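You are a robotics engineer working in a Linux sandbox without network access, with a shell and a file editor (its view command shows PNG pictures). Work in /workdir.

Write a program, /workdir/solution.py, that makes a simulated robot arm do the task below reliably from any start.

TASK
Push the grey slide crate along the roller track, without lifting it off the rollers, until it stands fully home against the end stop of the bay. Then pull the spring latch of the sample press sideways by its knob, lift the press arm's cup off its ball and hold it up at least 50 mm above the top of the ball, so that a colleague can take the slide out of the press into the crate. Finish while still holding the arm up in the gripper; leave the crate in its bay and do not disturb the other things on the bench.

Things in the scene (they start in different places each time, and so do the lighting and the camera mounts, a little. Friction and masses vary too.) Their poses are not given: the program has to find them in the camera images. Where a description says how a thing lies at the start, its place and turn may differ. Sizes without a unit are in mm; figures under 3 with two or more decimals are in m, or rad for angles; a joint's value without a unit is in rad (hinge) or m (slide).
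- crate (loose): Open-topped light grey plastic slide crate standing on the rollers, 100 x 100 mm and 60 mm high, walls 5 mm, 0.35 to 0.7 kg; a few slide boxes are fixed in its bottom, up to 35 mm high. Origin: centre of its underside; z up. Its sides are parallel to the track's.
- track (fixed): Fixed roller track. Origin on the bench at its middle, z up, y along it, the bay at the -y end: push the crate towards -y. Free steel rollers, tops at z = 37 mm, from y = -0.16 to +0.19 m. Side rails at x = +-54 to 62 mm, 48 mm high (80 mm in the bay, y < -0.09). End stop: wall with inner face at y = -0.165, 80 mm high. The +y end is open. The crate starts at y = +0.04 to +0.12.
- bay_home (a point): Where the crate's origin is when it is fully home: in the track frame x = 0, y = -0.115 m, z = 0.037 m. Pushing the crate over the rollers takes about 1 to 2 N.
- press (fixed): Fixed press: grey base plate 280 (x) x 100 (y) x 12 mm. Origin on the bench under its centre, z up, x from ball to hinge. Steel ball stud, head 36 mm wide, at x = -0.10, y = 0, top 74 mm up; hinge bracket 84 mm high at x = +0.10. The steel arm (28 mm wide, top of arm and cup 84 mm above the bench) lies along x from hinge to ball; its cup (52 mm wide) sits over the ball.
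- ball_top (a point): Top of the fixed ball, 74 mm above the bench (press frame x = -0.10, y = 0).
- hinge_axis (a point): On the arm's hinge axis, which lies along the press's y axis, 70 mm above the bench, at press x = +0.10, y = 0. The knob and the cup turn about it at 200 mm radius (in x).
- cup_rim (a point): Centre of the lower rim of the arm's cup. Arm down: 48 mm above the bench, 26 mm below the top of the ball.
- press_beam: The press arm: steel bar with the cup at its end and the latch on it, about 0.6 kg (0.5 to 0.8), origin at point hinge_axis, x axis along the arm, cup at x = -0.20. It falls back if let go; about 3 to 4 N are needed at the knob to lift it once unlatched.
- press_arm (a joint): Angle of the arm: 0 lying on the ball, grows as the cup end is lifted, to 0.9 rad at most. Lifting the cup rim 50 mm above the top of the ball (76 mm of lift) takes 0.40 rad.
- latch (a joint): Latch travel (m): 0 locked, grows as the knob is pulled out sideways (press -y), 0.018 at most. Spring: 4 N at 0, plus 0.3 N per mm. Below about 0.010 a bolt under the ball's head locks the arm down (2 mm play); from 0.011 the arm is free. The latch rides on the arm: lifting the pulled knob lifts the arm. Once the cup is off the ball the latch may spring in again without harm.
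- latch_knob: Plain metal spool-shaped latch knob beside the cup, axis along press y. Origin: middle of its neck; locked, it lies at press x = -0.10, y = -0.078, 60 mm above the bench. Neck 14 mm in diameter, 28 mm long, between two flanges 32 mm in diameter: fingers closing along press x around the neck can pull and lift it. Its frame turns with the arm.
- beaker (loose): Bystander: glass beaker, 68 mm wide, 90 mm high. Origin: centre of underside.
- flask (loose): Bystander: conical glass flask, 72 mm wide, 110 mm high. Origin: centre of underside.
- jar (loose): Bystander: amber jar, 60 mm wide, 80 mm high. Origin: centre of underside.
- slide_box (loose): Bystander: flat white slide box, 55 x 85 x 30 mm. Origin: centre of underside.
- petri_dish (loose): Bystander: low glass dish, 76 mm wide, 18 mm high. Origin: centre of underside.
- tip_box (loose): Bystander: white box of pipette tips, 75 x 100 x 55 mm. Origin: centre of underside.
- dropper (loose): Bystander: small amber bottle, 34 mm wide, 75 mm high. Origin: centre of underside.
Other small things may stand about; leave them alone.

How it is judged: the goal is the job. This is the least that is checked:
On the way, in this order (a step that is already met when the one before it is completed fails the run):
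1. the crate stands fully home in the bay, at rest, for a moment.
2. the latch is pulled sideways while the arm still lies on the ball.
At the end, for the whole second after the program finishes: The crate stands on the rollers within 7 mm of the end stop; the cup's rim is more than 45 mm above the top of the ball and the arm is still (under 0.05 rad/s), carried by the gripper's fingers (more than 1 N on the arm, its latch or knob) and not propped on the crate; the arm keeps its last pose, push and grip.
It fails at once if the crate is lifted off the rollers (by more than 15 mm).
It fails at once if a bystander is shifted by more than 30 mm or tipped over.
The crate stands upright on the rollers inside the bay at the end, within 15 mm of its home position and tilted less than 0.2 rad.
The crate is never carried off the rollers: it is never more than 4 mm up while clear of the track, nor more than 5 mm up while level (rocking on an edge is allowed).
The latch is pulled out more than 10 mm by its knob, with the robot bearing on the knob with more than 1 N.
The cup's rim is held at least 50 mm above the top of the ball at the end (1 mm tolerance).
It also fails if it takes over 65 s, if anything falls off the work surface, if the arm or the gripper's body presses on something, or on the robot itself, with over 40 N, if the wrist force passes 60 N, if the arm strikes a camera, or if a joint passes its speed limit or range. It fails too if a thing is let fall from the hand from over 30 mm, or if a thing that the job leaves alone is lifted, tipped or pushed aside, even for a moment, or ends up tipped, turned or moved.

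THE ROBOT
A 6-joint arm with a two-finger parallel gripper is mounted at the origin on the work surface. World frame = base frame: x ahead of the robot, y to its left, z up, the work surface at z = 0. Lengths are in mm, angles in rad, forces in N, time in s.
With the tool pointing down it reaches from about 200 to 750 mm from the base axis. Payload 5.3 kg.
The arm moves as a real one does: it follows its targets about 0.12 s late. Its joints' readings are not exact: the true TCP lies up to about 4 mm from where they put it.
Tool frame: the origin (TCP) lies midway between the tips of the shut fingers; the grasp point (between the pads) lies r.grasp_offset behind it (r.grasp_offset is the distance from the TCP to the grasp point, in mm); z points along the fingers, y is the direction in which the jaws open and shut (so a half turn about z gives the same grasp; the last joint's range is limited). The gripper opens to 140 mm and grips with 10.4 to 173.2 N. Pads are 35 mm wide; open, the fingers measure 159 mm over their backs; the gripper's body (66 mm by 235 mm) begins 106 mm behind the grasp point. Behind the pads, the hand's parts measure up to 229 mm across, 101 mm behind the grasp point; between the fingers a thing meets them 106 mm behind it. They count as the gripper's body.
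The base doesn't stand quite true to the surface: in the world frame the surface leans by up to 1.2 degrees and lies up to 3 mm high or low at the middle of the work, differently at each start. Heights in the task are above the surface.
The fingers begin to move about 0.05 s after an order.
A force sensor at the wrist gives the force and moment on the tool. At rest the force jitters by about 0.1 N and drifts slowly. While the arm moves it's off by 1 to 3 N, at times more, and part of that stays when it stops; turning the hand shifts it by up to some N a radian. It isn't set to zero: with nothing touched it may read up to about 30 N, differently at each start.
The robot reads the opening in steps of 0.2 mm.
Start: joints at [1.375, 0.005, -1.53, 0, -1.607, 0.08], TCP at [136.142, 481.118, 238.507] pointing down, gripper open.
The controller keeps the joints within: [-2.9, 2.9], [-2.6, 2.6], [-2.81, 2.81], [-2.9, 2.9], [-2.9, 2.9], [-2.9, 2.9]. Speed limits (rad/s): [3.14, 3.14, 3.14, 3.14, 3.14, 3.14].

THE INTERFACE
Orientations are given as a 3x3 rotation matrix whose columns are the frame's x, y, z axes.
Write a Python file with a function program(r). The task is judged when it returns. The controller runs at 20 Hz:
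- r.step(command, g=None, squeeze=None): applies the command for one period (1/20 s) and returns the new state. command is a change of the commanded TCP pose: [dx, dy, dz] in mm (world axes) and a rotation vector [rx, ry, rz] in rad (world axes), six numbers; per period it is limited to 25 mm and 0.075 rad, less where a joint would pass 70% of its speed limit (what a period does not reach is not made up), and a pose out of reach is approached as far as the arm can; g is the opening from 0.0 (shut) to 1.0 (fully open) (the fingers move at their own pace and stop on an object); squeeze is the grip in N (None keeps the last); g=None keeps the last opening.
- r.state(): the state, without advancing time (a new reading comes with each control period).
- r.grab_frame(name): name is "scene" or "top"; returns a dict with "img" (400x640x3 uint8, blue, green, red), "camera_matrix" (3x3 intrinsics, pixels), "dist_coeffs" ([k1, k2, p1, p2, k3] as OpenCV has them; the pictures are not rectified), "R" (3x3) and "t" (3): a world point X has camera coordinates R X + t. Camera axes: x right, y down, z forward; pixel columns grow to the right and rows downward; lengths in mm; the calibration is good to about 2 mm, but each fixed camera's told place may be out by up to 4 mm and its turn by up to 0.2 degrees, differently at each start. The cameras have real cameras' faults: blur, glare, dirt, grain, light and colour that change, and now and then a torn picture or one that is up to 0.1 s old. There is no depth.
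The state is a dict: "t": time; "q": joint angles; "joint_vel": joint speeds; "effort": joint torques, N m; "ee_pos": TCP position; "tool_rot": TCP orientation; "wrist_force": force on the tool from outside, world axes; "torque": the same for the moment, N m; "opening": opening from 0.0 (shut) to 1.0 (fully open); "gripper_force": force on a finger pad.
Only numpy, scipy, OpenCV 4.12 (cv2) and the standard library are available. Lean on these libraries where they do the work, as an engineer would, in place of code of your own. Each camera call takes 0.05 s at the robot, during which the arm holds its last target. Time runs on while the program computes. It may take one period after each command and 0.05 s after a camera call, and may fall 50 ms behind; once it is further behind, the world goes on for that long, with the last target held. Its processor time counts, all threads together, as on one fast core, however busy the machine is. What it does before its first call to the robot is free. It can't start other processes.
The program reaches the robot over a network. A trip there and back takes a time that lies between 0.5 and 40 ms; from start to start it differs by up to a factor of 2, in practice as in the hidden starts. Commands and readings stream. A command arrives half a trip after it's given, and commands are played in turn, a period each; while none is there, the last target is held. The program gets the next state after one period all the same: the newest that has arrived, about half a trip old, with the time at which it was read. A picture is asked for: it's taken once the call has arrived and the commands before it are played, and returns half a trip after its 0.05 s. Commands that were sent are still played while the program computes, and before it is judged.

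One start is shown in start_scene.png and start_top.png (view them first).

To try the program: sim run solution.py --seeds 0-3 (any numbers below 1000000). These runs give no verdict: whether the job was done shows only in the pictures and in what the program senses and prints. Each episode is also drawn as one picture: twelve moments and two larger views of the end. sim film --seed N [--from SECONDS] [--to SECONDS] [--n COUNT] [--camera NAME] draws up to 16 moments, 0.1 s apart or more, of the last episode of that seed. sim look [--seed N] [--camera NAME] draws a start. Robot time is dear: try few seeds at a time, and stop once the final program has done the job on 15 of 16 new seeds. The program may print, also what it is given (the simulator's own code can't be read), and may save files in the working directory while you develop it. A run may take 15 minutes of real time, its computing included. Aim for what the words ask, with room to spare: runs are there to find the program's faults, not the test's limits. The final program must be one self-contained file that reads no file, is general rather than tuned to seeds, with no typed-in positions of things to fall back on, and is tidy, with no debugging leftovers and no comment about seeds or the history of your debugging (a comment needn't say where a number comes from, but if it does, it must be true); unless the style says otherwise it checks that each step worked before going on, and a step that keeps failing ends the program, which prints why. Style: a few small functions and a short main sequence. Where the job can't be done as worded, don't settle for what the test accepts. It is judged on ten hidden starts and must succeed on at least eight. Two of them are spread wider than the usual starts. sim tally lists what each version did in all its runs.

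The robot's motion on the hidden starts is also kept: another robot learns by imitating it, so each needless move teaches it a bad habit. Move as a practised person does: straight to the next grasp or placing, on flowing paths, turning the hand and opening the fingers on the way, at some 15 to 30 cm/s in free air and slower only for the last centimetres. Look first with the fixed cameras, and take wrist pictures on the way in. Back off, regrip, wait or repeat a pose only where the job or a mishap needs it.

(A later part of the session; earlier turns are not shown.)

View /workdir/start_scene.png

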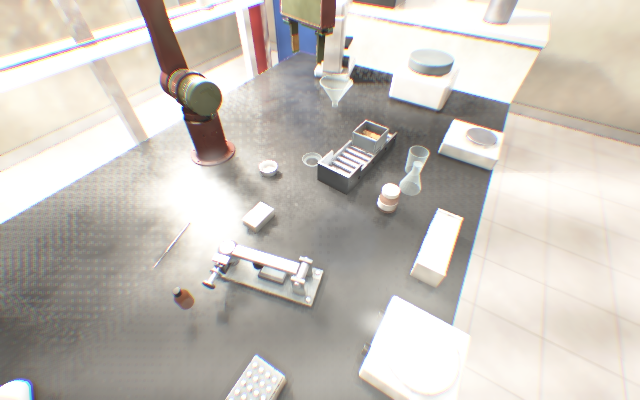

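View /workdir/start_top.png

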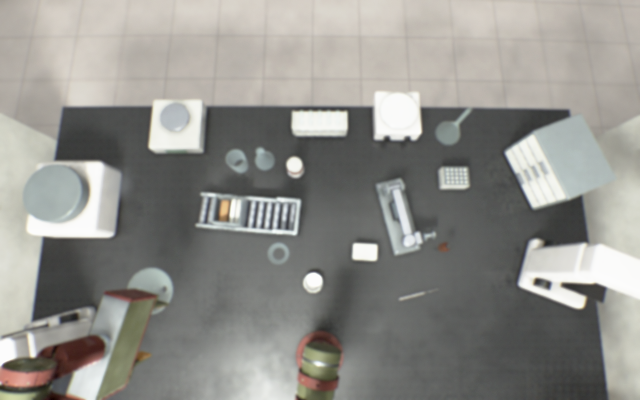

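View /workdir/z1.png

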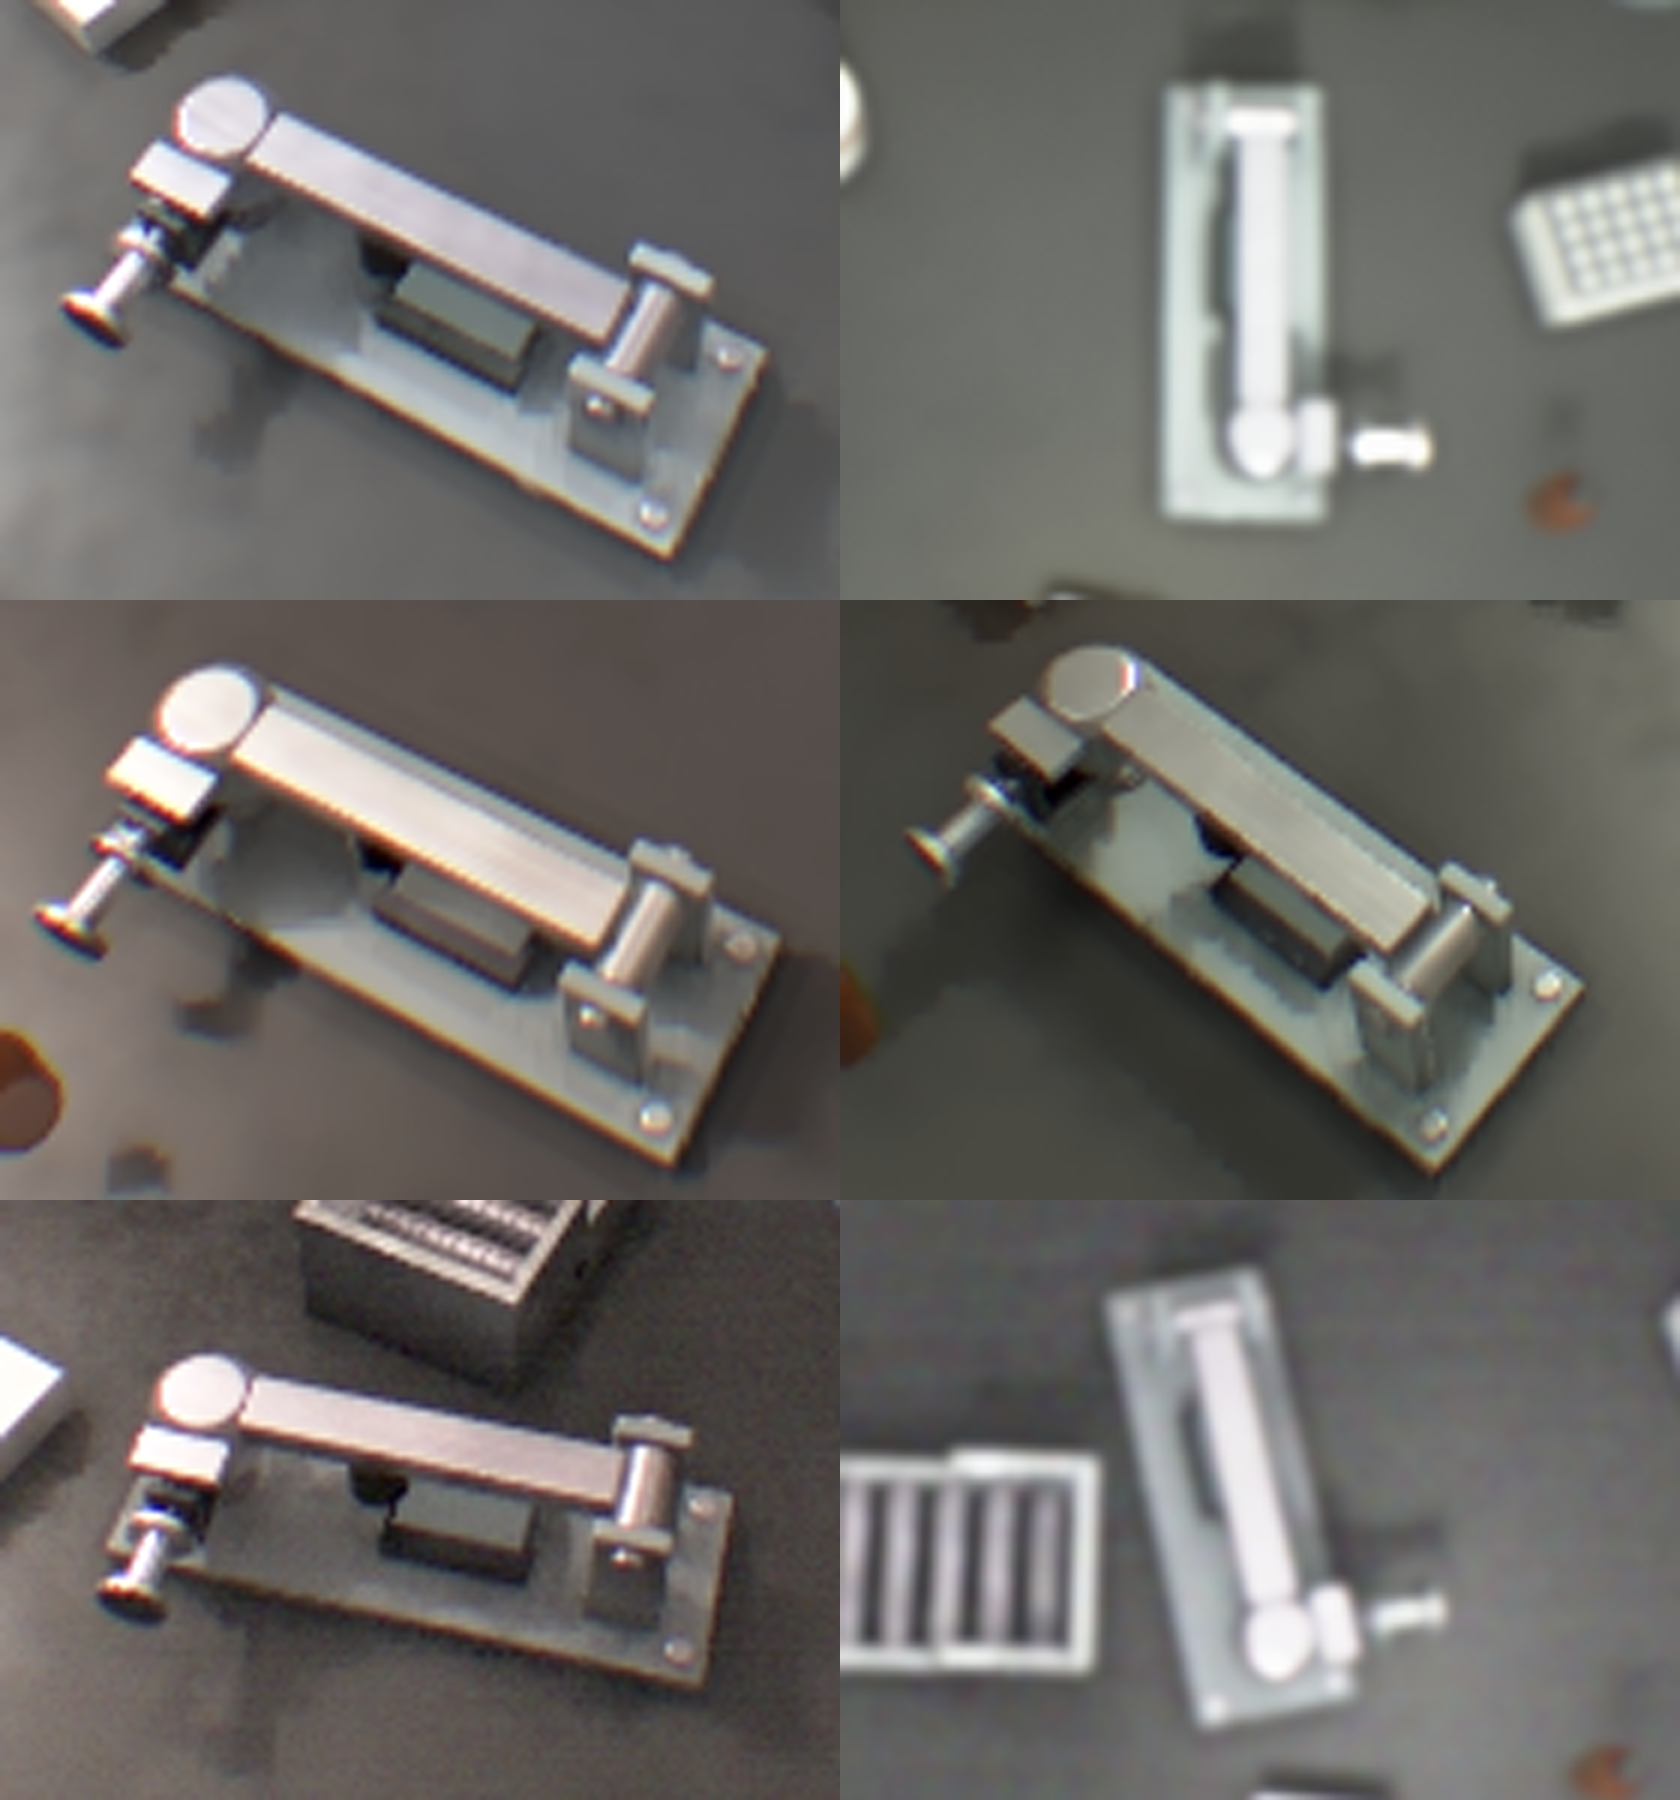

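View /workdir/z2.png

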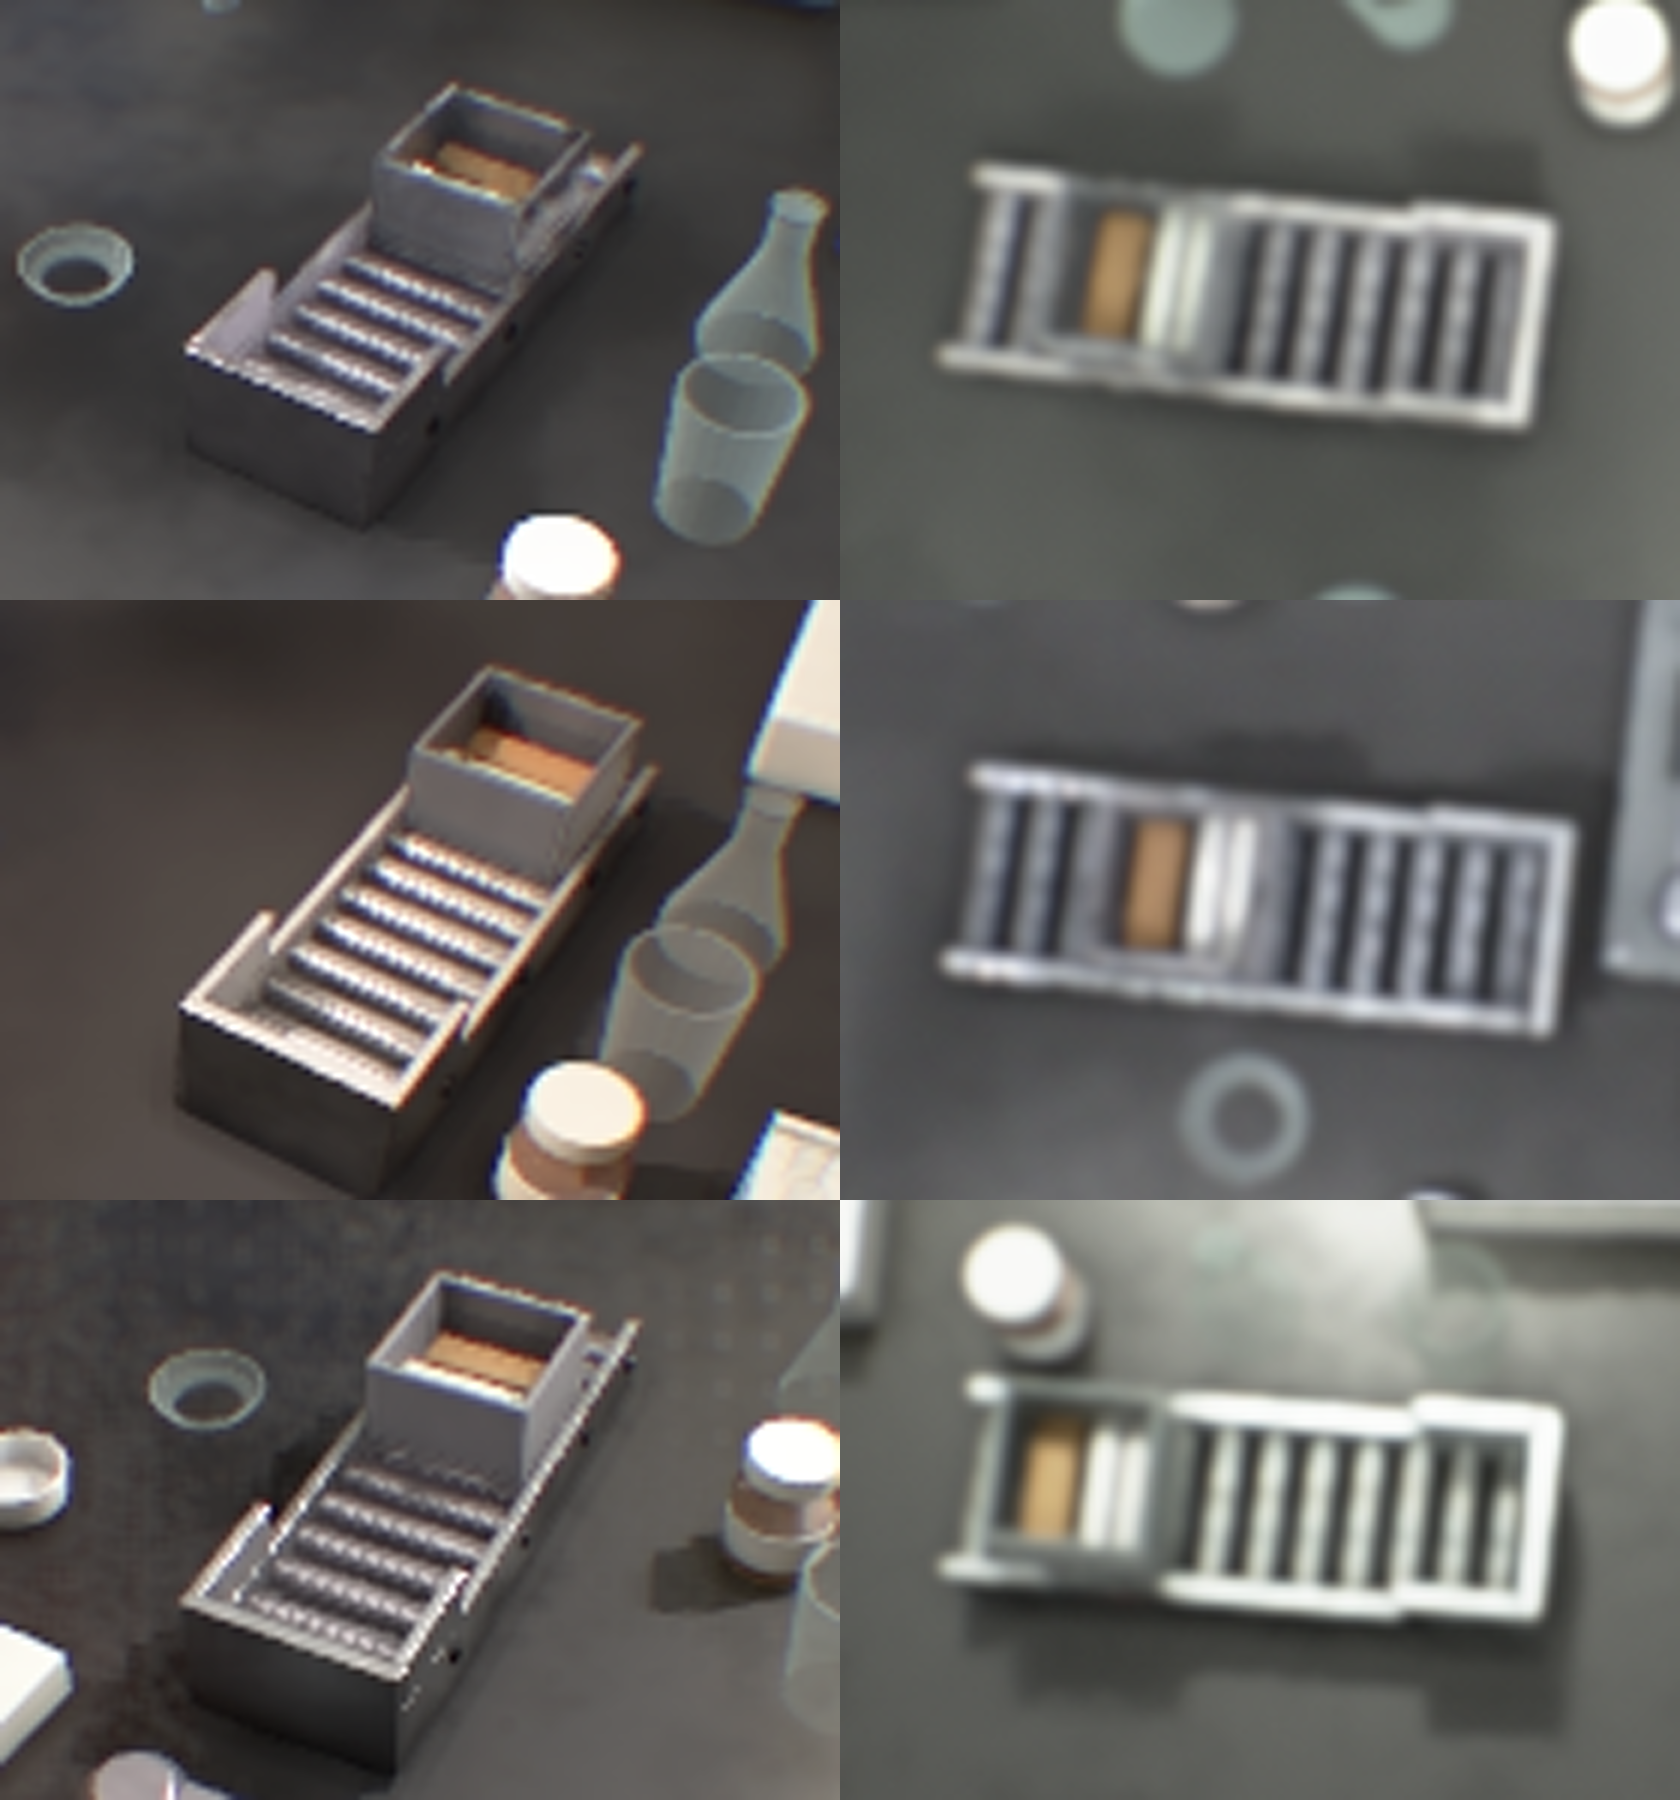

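```bash
cd /workdir; cat > per.py <<'E'
import cv2
import numpy as np
from scipy import ndimage, optimize
from scipy.spatial.transform import Rotation

def turn(axis, angle):
    return Rotation.from_euler(axis, angle).as_matrix()

def line(a, b):
    """Points every 4 mm along an edge, each with the edge's direction."""
    a, b = np.array(a, float), np.array(b, float)
    length = np.linalg.norm(b - a)
    n = max(1, round(length / 4))
    points = a + np.outer((np.arange(n) + 0.5) / n, b - a)
    return np.hstack([points, np.tile((b - a) / length, (n, 1))])

def outline(corners, z):
    return np.vstack([line((*a, z), (*b, z)) for a, b in zip(corners, corners[1:] + corners[:1])])

def rect(x0, x1, y0, y1, z):
    return outline([(x0, y0), (x1, y0), (x1, y1), (x0, y1)], z)

def disc(x, y, radius, z):
    angles = np.linspace(0, 2 * np.pi, 32, endpoint=False)
    return outline([(x + radius * np.cos(a), y + radius * np.sin(a)) for a in angles], z)

PRESS = np.vstack([rect(-140,140,-50,50,12), rect(-76,85,-14,14,84), disc(-100,0,21,84),
   line((-107,-64,60),(-107,-92,60)), line((-93,-64,60),(-93,-92,60))])
TRACK = np.vstack([rect(54,62,-90,190,48), rect(-62,-54,-90,190,48),
   outline([(-62,-90),(-62,-175),(62,-175),(62,-90),(54,-90),(54,-165),(-54,-165),(-54,-90)],80)])

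class View:
    def __init__(self, frames):
        f = frames[0]
        self.K, self.dist = np.array(f["camera_matrix"], float), np.array(f["dist_coeffs"], float)
        self.R, self.t = np.array(f["R"], float), np.array(f["t"], float)
        self.centre = -self.R.T @ self.t
        self.img = np.median([f["img"] for f in frames], axis=0).astype(np.float32)
        grey = cv2.GaussianBlur(cv2.cvtColor(self.img, cv2.COLOR_BGR2GRAY), (0, 0), 0.7)
        self.grey = grey
    def project(self, P):
        c = P @ self.R.T + self.t
        u = c[..., :2] / c[..., 2:]
        r2 = (u * u).sum(-1, keepdims=True)
        k1, k2, _, _, k3 = self.dist
        return u * (1 + r2 * (k1 + r2 * (k2 + r2 * k3))) * np.diag(self.K)[:2] + self.K[:2, 2]

CELL=4.
XS,YS=np.arange(100,900,CELL),np.arange(-700,700,CELL)
def field(view,z):
    X,Y=np.meshgrid(XS,YS)
    m=view.project(np.dstack([X,Y,np.full_like(X,z)])).astype(np.float32)
    g=cv2.GaussianBlur(cv2.remap(view.grey,m,None,cv2.INTER_LINEAR,borderMode=cv2.BORDER_REPLICATE),(0,0),0.6)
    gy,gx=np.gradient(g)
    e=gx*gx+gy*gy
    return np.dstack([gx*gx-gy*gy,2*gx*gy])/(e+9)[...,None]
def search(views,model):
    zs=np.unique(model[:,2])
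    F=[cv2.GaussianBlur(sum(field(v,z) for v in views),(0,0),1.0) for z in zs]
    out=[]
    H=52
    for yaw in np.radians(np.arange(-180,180,4)):
        R=turn('z',yaw); s=0
        for z,f in zip(zs,F):
            m=model[model[:,2]==z]
            ij=np.rint(m[:,:3]@R.T/CELL).astype(int)+H; d=m[:,3:]@R.T
            T=np.zeros((2*H+1,2*H+1,2),np.float32)
            np.add.at(T,(ij[:,1],ij[:,0]),-np.c_[d[:,0]**2-d[:,1]**2,2*d[:,0]*d[:,1]])
            s=s+cv2.matchTemplate(f,T,cv2.TM_CCORR)
        _,b,_,(i,j)=cv2.minMaxLoc(s)
        out.append((b/len(model)/2,XS[i+H],YS[j+H],yaw))
    return sorted(out,reverse=True)
E
cat > t1.py <<'E'
from per import *
import pickle,time
np.set_printoptions(precision=2,suppress=True)
res={}
for i in range(12):
    s,f=pickle.load(open(f'data/s{i}.pkl','rb'))
    V=[View(f[n]) for n in('top','scene')]
    for nm,M in(('press',PRESS),('track',TRACK)):
        t=time.process_time();o=search(V,M);b=o[0]
        sec=[c for c in o if abs(c[3]-b[3])>.3 or np.hypot(c[1]-b[1],c[2]-b[2])>40][0]
        print(i,nm,np.array(b),np.array(sec),round(time.process_time()-t,2)); res[i,nm]=b[1:]
pickle.dump(res,open('coarse.pkl','wb'))
E
python3 t1.py
```

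```text
0 press [   0.61  528.   -160.     -0.28] [   0.52  536.   -164.      2.86] 0.74
0 track [  0.58 628.    84.    -0.14] [  0.55 628.   100.     3.  ] 0.49
1 press [   0.53  536.   -208.      0.  ] [   0.49  536.   -208.     -3.14] 0.74
1 track [  0.55 604.   260.     0.14] [  0.44 604.   252.    -3.  ] 0.5
2 press [   0.64  524.   -268.     -0.21] [   0.54  536.   -272.      2.93] 0.75
2 track [  0.54 556.   180.    -0.07] [  0.49 560.   192.     3.07] 0.5
3 press [   0.58  576.   -184.      0.  ] [   0.52  576.   -184.     -3.14] 0.74
3 track [  0.63 492.    96.     0.  ] [  0.49 488.    88.    -3.14] 0.51
4 press [   0.6  576.  -236.     0. ] [   0.54  580.   -236.     -3.14] 0.74
4 track [  0.53 528.   256.    -0.14] [  0.45 524.   252.     3.07] 0.5
5 press [  0.57 552.   -36.    -0.14] [  0.5 568.  -40.    3. ] 0.74
5 track [  0.6  432.   316.    -0.07] [  0.45 428.   296.    -3.14] 0.5
6 press [   0.6   560.   -188.      0.21] [   0.52  560.   -188.     -2.93] 0.74
6 track [  0.63 512.    72.     0.  ] [  0.54 512.    80.    -3.14] 0.5
7 press [   0.63  528.   -248.     -0.14] [   0.54  528.   -248.      3.  ] 0.74
7 track [  0.6 620.  180.    0. ] [  0.51 620.   200.    -3.14] 0.5
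8 press [   0.62  480.   -252.     -0.14] [   0.53  480.   -252.      3.  ] 0.74
8 track [  0.55 464.   200.     0.07] [  0.47 464.   188.    -3.07] 0.5
9 press [   0.61  512.   -168.     -0.28] [   0.52  512.   -168.      2.86] 0.74
9 track [  0.59 576.   132.     0.07] [  0.53 576.   148.    -3.07] 0.5
10 press [   0.55  568.   -140.     -0.07] [   0.48  568.   -140.      3.07] 0.75
10 track [  0.55 468.   124.    -0.07] [  0.41 468.   140.     3.  ] 0.5
11 press [   0.56  528.   -308.      0.  ] [   0.48  528.   -308.     -3.14] 0.74
11 track [  0.57 612.   184.    -0.07] [  0.51 616.   200.     3.07] 0.5
```

```bash
cd /workdir; cat >> per.py <<'E'
def edge_score(view, model, pose, soft=6.0):
    R=turn('z',pose[3]); P=model[:,:3]@R.T+pose[:3]
    a=view.project(P); d=view.project(P+model[:,3:]@R.T)-a
    d/=np.linalg.norm(d,axis=1,keepdims=True)
    if not hasattr(view,'grad'):
        view.grad=[ndimage.spline_filter(g,3) for g in np.gradient(view.grey)]
    gy,gx=[ndimage.map_coordinates(g,a.T[::-1],order=3,prefilter=False) for g in view.grad]
    across=gx*d[:,1]-gy*d[:,0]; along=gx*d[:,0]+gy*d[:,1]
    return np.mean((across**2+4)**.25-(along**2+4)**.25)
def refine(views,model,pose):
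    sc=np.array([1,1,1,.007])
    f=lambda p:-sum(edge_score(v,model,pose+p*sc) for v in views)
    o=optimize.minimize(f,np.zeros(4),method='Nelder-Mead',options=dict(initial_simplex=np.vstack([np.zeros(4),3*np.eye(4)]),xatol=.1,fatol=1e-3))
    return pose+o.x*sc,-o.fun
E
cat > t2.py <<'E'
from per import *
import pickle,time
np.set_printoptions(precision=3,suppress=True)
C=pickle.load(open('coarse.pkl','rb')); res={}
acc={}
for i in range(12):
    s,f=pickle.load(open(f'data/s{i}.pkl','rb'))
    V=[View(f[n]) for n in('top','scene')]
    for nm,M,zs in(('press',PRESS,(12,60,84)),('track',TRACK,(37,48,80))):
        c=C[i,nm]
        rr=[refine(V,M,np.array([c[0],c[1],z,c[2]])) for z in(-6,0,6)]
        p,sc=max(rr,key=lambda a:a[1]); res[i,nm]=p
        print(i,nm,p,[(round(a[0][2],1),round(a[1],2)) for a in rr].__repr__().replace('np.float64',''))
        for vi,v in enumerate(V):
          for z in zs:
            if nm=='press': X,Y=np.meshgrid(np.arange(-200,200,.5),np.arange(80,-120,-.5))
            else: Y,X=np.meshgrid(np.arange(-200,200,.5),np.arange(-100,100,.5))
            m=v.project(np.dstack([X,Y,X*0+z])@turn('z',p[3]).T+p[:3]).astype(np.float32)
            acc.setdefault((nm,vi,z),[]).append(cv2.remap(v.img,m,None,cv2.INTER_CUBIC))
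for nm,zs in(('press',(12,60,84)),('track',(37,48,80))):
    def g(k):
        a=np.clip((np.mean(acc[k],0)-50)*1.4,0,255); a[::40,::4]=(0,0,255); a[::4,::40]=(0,0,255); return a
    cv2.imwrite(f'avg_{nm}.png',np.vstack([np.hstack([g((nm,vi,z)) for vi in(0,1)]) for z in zs]))
pickle.dump(res,open('fine.pkl','wb'))
E
python3 t2.py
```

View /workdir/avg_press.png

View /workdir/avg_track.png

```text
0 press [ 525.5   -159.977   -0.014   -0.307] [((-0.0), (4.95)), ((1.4), (4.94)), ((-4.3), (4.82))]
0 track [624.199  81.869   8.753  -0.109] [((1.1), (4.46)), ((1.0), (4.46)), ((8.8), (5.0))]
1 press [ 537.302 -207.715  -10.56     0.013] [((-10.6), (4.52)), ((-10.6), (4.52)), ((-10.6), (4.52))]
1 track [603.46  260.474  -1.921   0.111] [((-1.9), (4.01)), ((-1.9), (4.01)), ((0.2), (3.84))]
2 press [ 523.    -269.684   -2.602   -0.21 ] [((-2.7), (4.88)), ((-2.5), (4.88)), ((-2.6), (4.88))]
2 track [555.502 181.681   0.449  -0.092] [((0.4), (6.19)), ((0.5), (6.19)), ((0.4), (6.19))]
3 press [ 577.65  -184.872   -1.014    0.013] [((-1.0), (5.02)), ((-1.0), (5.02)), ((-1.0), (5.02))]
3 track [491.139 102.383  -3.121   0.021] [((-3.1), (5.76)), ((-3.1), (5.76)), ((-3.1), (5.76))]
4 press [ 578.772 -237.762    5.401   -0.022] [((5.4), (6.25)), ((5.5), (6.25)), ((5.4), (6.25))]
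4 track [525.962 257.228   4.749  -0.102] [((2.9), (4.05)), ((4.7), (4.13)), ((4.7), (4.13))]
5 press [553.366 -35.122  -3.726  -0.171] [((-3.8), (4.91)), ((-3.7), (4.91)), ((-3.8), (4.91))]
5 track [428.391 313.256   3.454  -0.042] [((-5.0), (4.94)), ((3.5), (5.56)), ((3.4), (5.56))]
6 press [ 563.185 -190.419    3.12     0.207] [((3.1), (5.36)), ((3.1), (5.36)), ((3.1), (5.36))]
6 track [511.791  75.035   0.865  -0.024] [((0.9), (5.02)), ((0.9), (5.02)), ((0.8), (5.02))]
7 press [ 524.915 -247.817   -1.679   -0.134] [((-1.7), (5.31)), ((-1.7), (5.31)), ((-1.7), (5.31))]
7 track [622.1   180.746   2.683  -0.069] [((1.4), (4.12)), ((2.9), (4.33)), ((2.7), (4.33))]
8 press [ 480.586 -250.722   -3.049   -0.149] [((-3.4), (5.24)), ((-3.0), (5.24)), ((-3.0), (5.24))]
8 track [461.715 205.71  -10.514   0.066] [((-10.5), (4.07)), ((-7.6), (4.06)), ((-0.2), (3.78))]
9 press [ 513.886 -168.615   -0.756   -0.271] [((-0.9), (5.42)), ((-0.7), (5.42)), ((-0.8), (5.42))]
9 track [576.398 128.374  11.304   0.068] [((-0.2), (5.29)), ((4.1), (5.26)), ((11.3), (5.46))]
10 press [ 569.214 -141.381    2.918   -0.11 ] [((2.9), (4.88)), ((3.0), (4.88)), ((2.9), (4.88))]
10 track [466.197 124.829   2.802  -0.082] [((0.7), (5.55)), ((2.8), (5.81)), ((2.8), (5.81))]
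11 press [ 530.244 -309.029   -5.308    0.005] [((-5.5), (4.7)), ((-5.3), (4.7)), ((-5.3), (4.7))]
11 track [613.791 190.917  -6.086  -0.112] [((-6.1), (5.13)), ((-6.1), (5.13)), ((4.0), (4.73))]
[ WARN:0@4.694] global loadsave.cpp:1063 imwrite_ Unsupported depth image for selected encoder is fallbacked to CV_8U.
```

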